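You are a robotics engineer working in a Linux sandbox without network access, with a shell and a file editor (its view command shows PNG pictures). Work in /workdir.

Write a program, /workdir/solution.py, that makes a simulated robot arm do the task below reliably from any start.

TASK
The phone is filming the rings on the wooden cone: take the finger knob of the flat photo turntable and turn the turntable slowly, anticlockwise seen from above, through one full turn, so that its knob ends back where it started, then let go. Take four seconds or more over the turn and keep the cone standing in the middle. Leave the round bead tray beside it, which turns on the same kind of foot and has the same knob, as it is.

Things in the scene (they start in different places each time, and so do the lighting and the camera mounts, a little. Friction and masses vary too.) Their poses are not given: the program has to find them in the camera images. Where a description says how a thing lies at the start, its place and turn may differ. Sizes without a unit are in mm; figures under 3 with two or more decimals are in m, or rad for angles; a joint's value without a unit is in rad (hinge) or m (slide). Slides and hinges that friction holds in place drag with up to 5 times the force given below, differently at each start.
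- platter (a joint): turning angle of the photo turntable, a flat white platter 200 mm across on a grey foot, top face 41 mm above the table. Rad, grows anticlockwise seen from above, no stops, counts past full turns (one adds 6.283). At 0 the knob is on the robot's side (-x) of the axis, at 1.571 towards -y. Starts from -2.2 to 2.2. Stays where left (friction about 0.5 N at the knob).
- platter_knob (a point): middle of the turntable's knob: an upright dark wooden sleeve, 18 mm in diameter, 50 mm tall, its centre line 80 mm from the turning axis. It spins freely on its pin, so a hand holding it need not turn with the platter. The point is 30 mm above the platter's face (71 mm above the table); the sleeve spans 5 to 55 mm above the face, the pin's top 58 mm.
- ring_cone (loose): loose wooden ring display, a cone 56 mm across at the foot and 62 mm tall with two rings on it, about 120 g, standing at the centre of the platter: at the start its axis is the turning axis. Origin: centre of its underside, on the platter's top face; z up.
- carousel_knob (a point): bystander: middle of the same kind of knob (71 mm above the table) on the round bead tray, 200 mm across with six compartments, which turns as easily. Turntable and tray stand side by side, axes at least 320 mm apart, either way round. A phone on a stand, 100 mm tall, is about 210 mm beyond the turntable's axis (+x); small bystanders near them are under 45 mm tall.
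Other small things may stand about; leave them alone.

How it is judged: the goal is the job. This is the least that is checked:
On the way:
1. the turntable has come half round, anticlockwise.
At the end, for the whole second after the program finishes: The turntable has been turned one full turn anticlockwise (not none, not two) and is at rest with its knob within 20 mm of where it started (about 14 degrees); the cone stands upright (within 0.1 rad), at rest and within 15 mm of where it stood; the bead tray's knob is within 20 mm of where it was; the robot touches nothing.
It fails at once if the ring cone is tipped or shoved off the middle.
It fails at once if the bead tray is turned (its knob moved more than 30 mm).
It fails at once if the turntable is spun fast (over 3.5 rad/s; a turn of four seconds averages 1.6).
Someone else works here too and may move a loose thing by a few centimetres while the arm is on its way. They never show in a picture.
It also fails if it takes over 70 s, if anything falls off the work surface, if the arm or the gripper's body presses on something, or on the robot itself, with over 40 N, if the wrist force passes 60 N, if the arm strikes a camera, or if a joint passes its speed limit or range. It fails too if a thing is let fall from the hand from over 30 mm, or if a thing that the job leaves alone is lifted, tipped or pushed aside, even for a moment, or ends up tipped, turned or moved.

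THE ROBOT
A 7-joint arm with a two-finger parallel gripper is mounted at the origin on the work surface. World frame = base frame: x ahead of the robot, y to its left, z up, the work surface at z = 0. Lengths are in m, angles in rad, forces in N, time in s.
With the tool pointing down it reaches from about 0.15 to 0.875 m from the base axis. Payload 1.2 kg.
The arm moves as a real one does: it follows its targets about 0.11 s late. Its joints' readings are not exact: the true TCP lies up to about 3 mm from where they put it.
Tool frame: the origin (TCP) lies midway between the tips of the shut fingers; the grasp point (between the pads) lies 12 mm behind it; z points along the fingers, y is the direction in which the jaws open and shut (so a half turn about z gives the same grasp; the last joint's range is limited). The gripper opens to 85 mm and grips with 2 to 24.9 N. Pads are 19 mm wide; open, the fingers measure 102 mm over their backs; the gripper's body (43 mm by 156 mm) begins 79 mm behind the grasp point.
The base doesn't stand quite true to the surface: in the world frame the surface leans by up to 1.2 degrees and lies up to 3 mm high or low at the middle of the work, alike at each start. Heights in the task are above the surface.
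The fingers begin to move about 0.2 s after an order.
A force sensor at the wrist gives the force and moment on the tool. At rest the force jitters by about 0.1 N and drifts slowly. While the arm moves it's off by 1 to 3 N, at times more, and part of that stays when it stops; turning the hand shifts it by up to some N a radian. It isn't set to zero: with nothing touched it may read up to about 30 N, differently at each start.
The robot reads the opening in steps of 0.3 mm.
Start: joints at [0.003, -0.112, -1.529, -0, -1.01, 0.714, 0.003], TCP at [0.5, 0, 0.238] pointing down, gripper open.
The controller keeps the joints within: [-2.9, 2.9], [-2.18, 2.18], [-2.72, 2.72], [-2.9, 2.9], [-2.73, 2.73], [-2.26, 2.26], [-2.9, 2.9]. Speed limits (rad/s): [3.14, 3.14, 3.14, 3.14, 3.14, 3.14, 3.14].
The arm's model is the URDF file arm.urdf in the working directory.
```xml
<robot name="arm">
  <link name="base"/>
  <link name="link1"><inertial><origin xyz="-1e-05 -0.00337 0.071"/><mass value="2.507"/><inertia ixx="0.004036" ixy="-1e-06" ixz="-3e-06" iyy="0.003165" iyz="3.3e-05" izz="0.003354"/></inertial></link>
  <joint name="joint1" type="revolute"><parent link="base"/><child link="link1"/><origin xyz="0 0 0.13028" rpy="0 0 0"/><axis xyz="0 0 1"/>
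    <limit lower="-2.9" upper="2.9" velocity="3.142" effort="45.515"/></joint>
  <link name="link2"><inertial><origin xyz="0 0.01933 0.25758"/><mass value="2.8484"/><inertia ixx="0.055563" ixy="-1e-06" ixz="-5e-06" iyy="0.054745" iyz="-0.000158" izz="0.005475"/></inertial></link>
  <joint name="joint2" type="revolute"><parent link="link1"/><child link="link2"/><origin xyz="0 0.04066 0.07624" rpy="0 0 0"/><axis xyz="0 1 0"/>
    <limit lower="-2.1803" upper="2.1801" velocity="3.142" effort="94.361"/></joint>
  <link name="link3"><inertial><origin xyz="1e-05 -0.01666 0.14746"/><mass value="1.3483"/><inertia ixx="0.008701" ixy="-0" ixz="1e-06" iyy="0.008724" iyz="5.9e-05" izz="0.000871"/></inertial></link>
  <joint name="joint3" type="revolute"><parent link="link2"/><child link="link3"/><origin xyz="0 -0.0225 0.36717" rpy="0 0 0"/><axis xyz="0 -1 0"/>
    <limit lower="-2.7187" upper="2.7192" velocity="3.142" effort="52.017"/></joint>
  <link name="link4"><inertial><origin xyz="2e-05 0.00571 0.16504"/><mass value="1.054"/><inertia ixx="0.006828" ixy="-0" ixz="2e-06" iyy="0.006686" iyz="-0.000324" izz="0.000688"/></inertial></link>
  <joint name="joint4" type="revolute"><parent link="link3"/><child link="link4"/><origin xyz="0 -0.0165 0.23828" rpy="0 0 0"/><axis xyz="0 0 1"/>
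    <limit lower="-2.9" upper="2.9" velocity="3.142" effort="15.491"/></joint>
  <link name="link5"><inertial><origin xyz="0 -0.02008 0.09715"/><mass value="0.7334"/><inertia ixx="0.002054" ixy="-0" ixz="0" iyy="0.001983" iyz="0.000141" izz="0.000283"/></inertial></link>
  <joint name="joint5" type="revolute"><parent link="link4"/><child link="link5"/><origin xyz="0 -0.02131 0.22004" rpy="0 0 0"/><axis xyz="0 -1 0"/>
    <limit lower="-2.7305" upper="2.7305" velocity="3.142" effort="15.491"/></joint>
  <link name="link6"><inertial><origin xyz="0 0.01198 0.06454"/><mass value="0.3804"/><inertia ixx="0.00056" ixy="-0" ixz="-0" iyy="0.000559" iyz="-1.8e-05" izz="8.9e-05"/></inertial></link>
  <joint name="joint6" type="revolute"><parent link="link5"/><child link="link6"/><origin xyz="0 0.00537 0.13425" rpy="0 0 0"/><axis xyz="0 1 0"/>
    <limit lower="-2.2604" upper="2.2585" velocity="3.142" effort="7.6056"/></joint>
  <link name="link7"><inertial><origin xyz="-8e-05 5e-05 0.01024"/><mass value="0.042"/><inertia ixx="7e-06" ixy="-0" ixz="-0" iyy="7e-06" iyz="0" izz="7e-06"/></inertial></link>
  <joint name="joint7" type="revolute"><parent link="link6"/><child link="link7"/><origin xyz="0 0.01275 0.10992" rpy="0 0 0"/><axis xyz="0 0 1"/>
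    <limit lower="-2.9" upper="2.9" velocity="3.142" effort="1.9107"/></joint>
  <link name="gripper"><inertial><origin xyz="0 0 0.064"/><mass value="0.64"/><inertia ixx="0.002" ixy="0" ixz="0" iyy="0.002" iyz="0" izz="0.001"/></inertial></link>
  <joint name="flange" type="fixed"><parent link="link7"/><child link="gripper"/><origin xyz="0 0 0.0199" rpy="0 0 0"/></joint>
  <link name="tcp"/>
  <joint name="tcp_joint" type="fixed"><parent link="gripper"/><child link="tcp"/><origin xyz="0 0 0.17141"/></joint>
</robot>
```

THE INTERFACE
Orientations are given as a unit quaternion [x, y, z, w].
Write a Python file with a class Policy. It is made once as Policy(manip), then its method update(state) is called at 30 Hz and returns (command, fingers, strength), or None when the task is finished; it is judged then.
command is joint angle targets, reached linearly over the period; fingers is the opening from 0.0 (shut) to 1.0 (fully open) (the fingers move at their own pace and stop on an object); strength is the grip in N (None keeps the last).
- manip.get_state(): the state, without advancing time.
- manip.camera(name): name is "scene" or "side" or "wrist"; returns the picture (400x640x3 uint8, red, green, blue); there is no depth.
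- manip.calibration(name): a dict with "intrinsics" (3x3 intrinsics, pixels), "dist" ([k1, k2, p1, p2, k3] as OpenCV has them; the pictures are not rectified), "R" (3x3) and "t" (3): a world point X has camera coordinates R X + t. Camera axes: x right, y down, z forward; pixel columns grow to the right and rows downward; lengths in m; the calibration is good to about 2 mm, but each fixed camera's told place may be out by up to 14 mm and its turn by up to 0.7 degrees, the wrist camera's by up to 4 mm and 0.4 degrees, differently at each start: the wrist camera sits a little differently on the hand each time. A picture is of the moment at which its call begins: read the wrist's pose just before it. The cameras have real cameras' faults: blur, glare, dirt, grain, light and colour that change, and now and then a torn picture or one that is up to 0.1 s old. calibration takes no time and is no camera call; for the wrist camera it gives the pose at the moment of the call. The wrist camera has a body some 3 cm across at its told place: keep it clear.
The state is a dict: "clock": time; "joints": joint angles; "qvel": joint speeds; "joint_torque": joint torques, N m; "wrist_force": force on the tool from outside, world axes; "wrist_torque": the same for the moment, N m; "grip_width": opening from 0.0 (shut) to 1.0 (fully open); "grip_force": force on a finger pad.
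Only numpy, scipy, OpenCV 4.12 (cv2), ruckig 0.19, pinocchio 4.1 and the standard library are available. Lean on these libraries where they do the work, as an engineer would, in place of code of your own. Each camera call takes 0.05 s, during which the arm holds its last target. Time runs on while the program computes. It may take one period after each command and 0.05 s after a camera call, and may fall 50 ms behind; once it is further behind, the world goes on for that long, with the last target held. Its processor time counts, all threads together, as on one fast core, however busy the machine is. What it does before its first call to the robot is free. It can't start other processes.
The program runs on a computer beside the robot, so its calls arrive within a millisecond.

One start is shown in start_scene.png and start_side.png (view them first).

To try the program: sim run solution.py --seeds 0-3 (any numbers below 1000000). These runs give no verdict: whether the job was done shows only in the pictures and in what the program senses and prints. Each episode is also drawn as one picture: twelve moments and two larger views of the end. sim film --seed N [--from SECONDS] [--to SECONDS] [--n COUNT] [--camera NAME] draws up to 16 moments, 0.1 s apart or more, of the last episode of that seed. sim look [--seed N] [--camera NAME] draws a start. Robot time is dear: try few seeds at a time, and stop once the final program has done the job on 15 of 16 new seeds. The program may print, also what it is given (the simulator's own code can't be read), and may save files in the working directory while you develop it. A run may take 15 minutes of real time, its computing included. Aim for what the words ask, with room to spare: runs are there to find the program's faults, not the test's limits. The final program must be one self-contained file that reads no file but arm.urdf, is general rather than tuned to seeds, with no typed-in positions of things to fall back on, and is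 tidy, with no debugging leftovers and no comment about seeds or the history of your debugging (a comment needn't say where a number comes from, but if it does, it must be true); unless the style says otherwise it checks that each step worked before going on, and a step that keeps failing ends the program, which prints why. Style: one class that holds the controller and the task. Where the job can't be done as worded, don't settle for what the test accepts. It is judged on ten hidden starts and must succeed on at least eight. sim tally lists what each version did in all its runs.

View /workdir/start_scene.png

View /workdir/start_side.png

```bash
cd /workdir; ls -la; sim --help; cat arm.urdf | head -50; nproc
```

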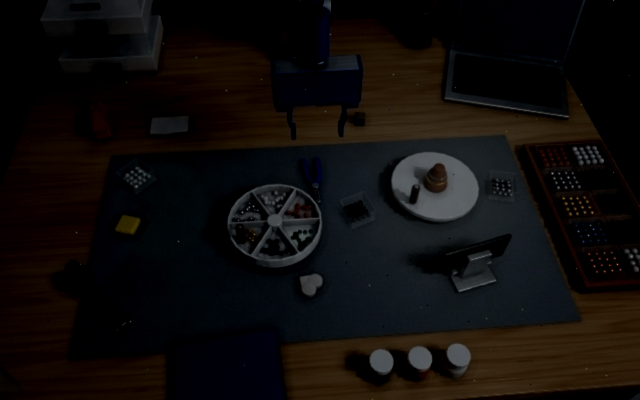

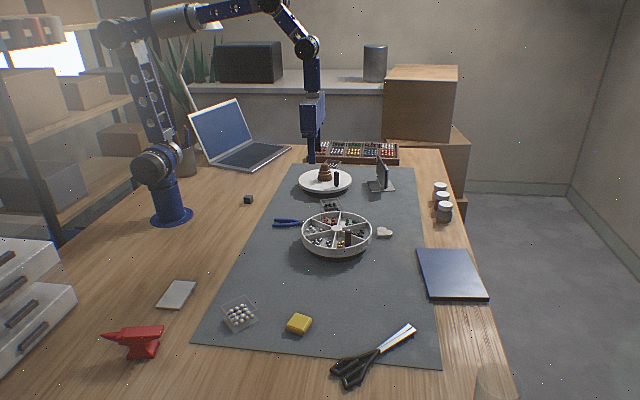

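```text
total 644
drwxr-xr-x  3 agent agent   4096 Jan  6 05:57 .
drwxr-xr-x 23 root  root    4096 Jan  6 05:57 ..
-rw-r--r--  1 agent agent   3453 Jan  1  1970 arm.urdf
drwxr-xr-x  2 agent agent   4096 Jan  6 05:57 pics
-rw-r--r--  1 agent agent 205091 Jan  1  1970 start_scene.png
-rw-r--r--  1 agent agent 433785 Jan  1  1970 start_side.png
usage: sim [-h] {run,look,film,tally} ...

positional arguments:
  {run,look,film,tally}

options:
  -h, --help            show this help message and exit
<robot name="arm">
  <link name="base"/>
  <link name="link1"><inertial><origin xyz="-1e-05 -0.00337 0.071"/><mass value="2.507"/><inertia ixx="0.004036" ixy="-1e-06" ixz="-3e-06" iyy="0.003165" iyz="3.3e-05" izz="0.003354"/></inertial></link>
  <joint name="joint1" type="revolute"><parent link="base"/><child link="link1"/><origin xyz="0 0 0.13028" rpy="0 0 0"/><axis xyz="0 0 1"/>
    <limit lower="-2.9" upper="2.9" velocity="3.142" effort="45.515"/></joint>
  <link name="link2"><inertial><origin xyz="0 0.01933 0.25758"/><mass value="2.8484"/><inertia ixx="0.055563" ixy="-1e-06" ixz="-5e-06" iyy="0.054745" iyz="-0.000158" izz="0.005475"/></inertial></link>
  <joint name="joint2" type="revolute"><parent link="link1"/><child link="link2"/><origin xyz="0 0.04066 0.07624" rpy="0 0 0"/><axis xyz="0 1 0"/>
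    <limit lower="-2.1803" upper="2.1801" velocity="3.142" effort="94.361"/></joint>
  <link name="link3"><inertial><origin xyz="1e-05 -0.01666 0.14746"/><mass value="1.3483"/><inertia ixx="0.008701" ixy="-0" ixz="1e-06" iyy="0.008724" iyz="5.9e-05" izz="0.000871"/></inertial></link>
  <joint name="joint3" type="revolute"><parent link="link2"/><child link="link3"/><origin xyz="0 -0.0225 0.36717" rpy="0 0 0"/><axis xyz="0 -1 0"/>
    <limit lower="-2.7187" upper="2.7192" velocity="3.142" effort="52.017"/></joint>
  <link name="link4"><inertial><origin xyz="2e-05 0.00571 0.16504"/><mass value="1.054"/><inertia ixx="0.006828" ixy="-0" ixz="2e-06" iyy="0.006686" iyz="-0.000324" izz="0.000688"/></inertial></link>
  <joint name="joint4" type="revolute"><parent link="link3"/><child link="link4"/><origin xyz="0 -0.0165 0.23828" rpy="0 0 0"/><axis xyz="0 0 1"/>
    <limit lower="-2.9" upper="2.9" velocity="3.142" effort="15.491"/></joint>
  <link name="link5"><inertial><origin xyz="0 -0.02008 0.09715"/><mass value="0.7334"/><inertia ixx="0.002054" ixy="-0" ixz="0" iyy="0.001983" iyz="0.000141" izz="0.000283"/></inertial></link>
  <joint name="joint5" type="revolute"><parent link="link4"/><child link="link5"/><origin xyz="0 -0.02131 0.22004" rpy="0 0 0"/><axis xyz="0 -1 0"/>
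    <limit lower="-2.7305" upper="2.7305" velocity="3.142" effort="15.491"/></joint>
  <link name="link6"><inertial><origin xyz="0 0.01198 0.06454"/><mass value="0.3804"/><inertia ixx="0.00056" ixy="-0" ixz="-0" iyy="0.000559" iyz="-1.8e-05" izz="8.9e-05"/></inertial></link>
  <joint name="joint6" type="revolute"><parent link="link5"/><child link="link6"/><origin xyz="0 0.00537 0.13425" rpy="0 0 0"/><axis xyz="0 1 0"/>
    <limit lower="-2.2604" upper="2.2585" velocity="3.142" effort="7.6056"/></joint>
  <link name="link7"><inertial><origin xyz="-8e-05 5e-05 0.01024"/><mass value="0.042"/><inertia ixx="7e-06" ixy="-0" ixz="-0" iyy="7e-06" iyz="0" izz="7e-06"/></inertial></link>
  <joint name="joint7" type="revolute"><parent link="link6"/><child link="link7"/><origin xyz="0 0.01275 0.10992" rpy="0 0 0"/><axis xyz="0 0 1"/>
    <limit lower="-2.9" upper="2.9" velocity="3.142" effort="1.9107"/></joint>
  <link name="gripper"><inertial><origin xyz="0 0 0.064"/><mass value="0.64"/><inertia ixx="0.002" ixy="0" ixz="0" iyy="0.002" iyz="0" izz="0.001"/></inertial></link>
  <joint name="flange" type="fixed"><parent link="link7"/><child link="gripper"/><origin xyz="0 0 0.0199" rpy="0 0 0"/></joint>
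  <link name="tcp"/>
  <joint name="tcp_joint" type="fixed"><parent link="gripper"/><child link="tcp"/><origin xyz="0 0 0.17141"/></joint>
</robot>4
```

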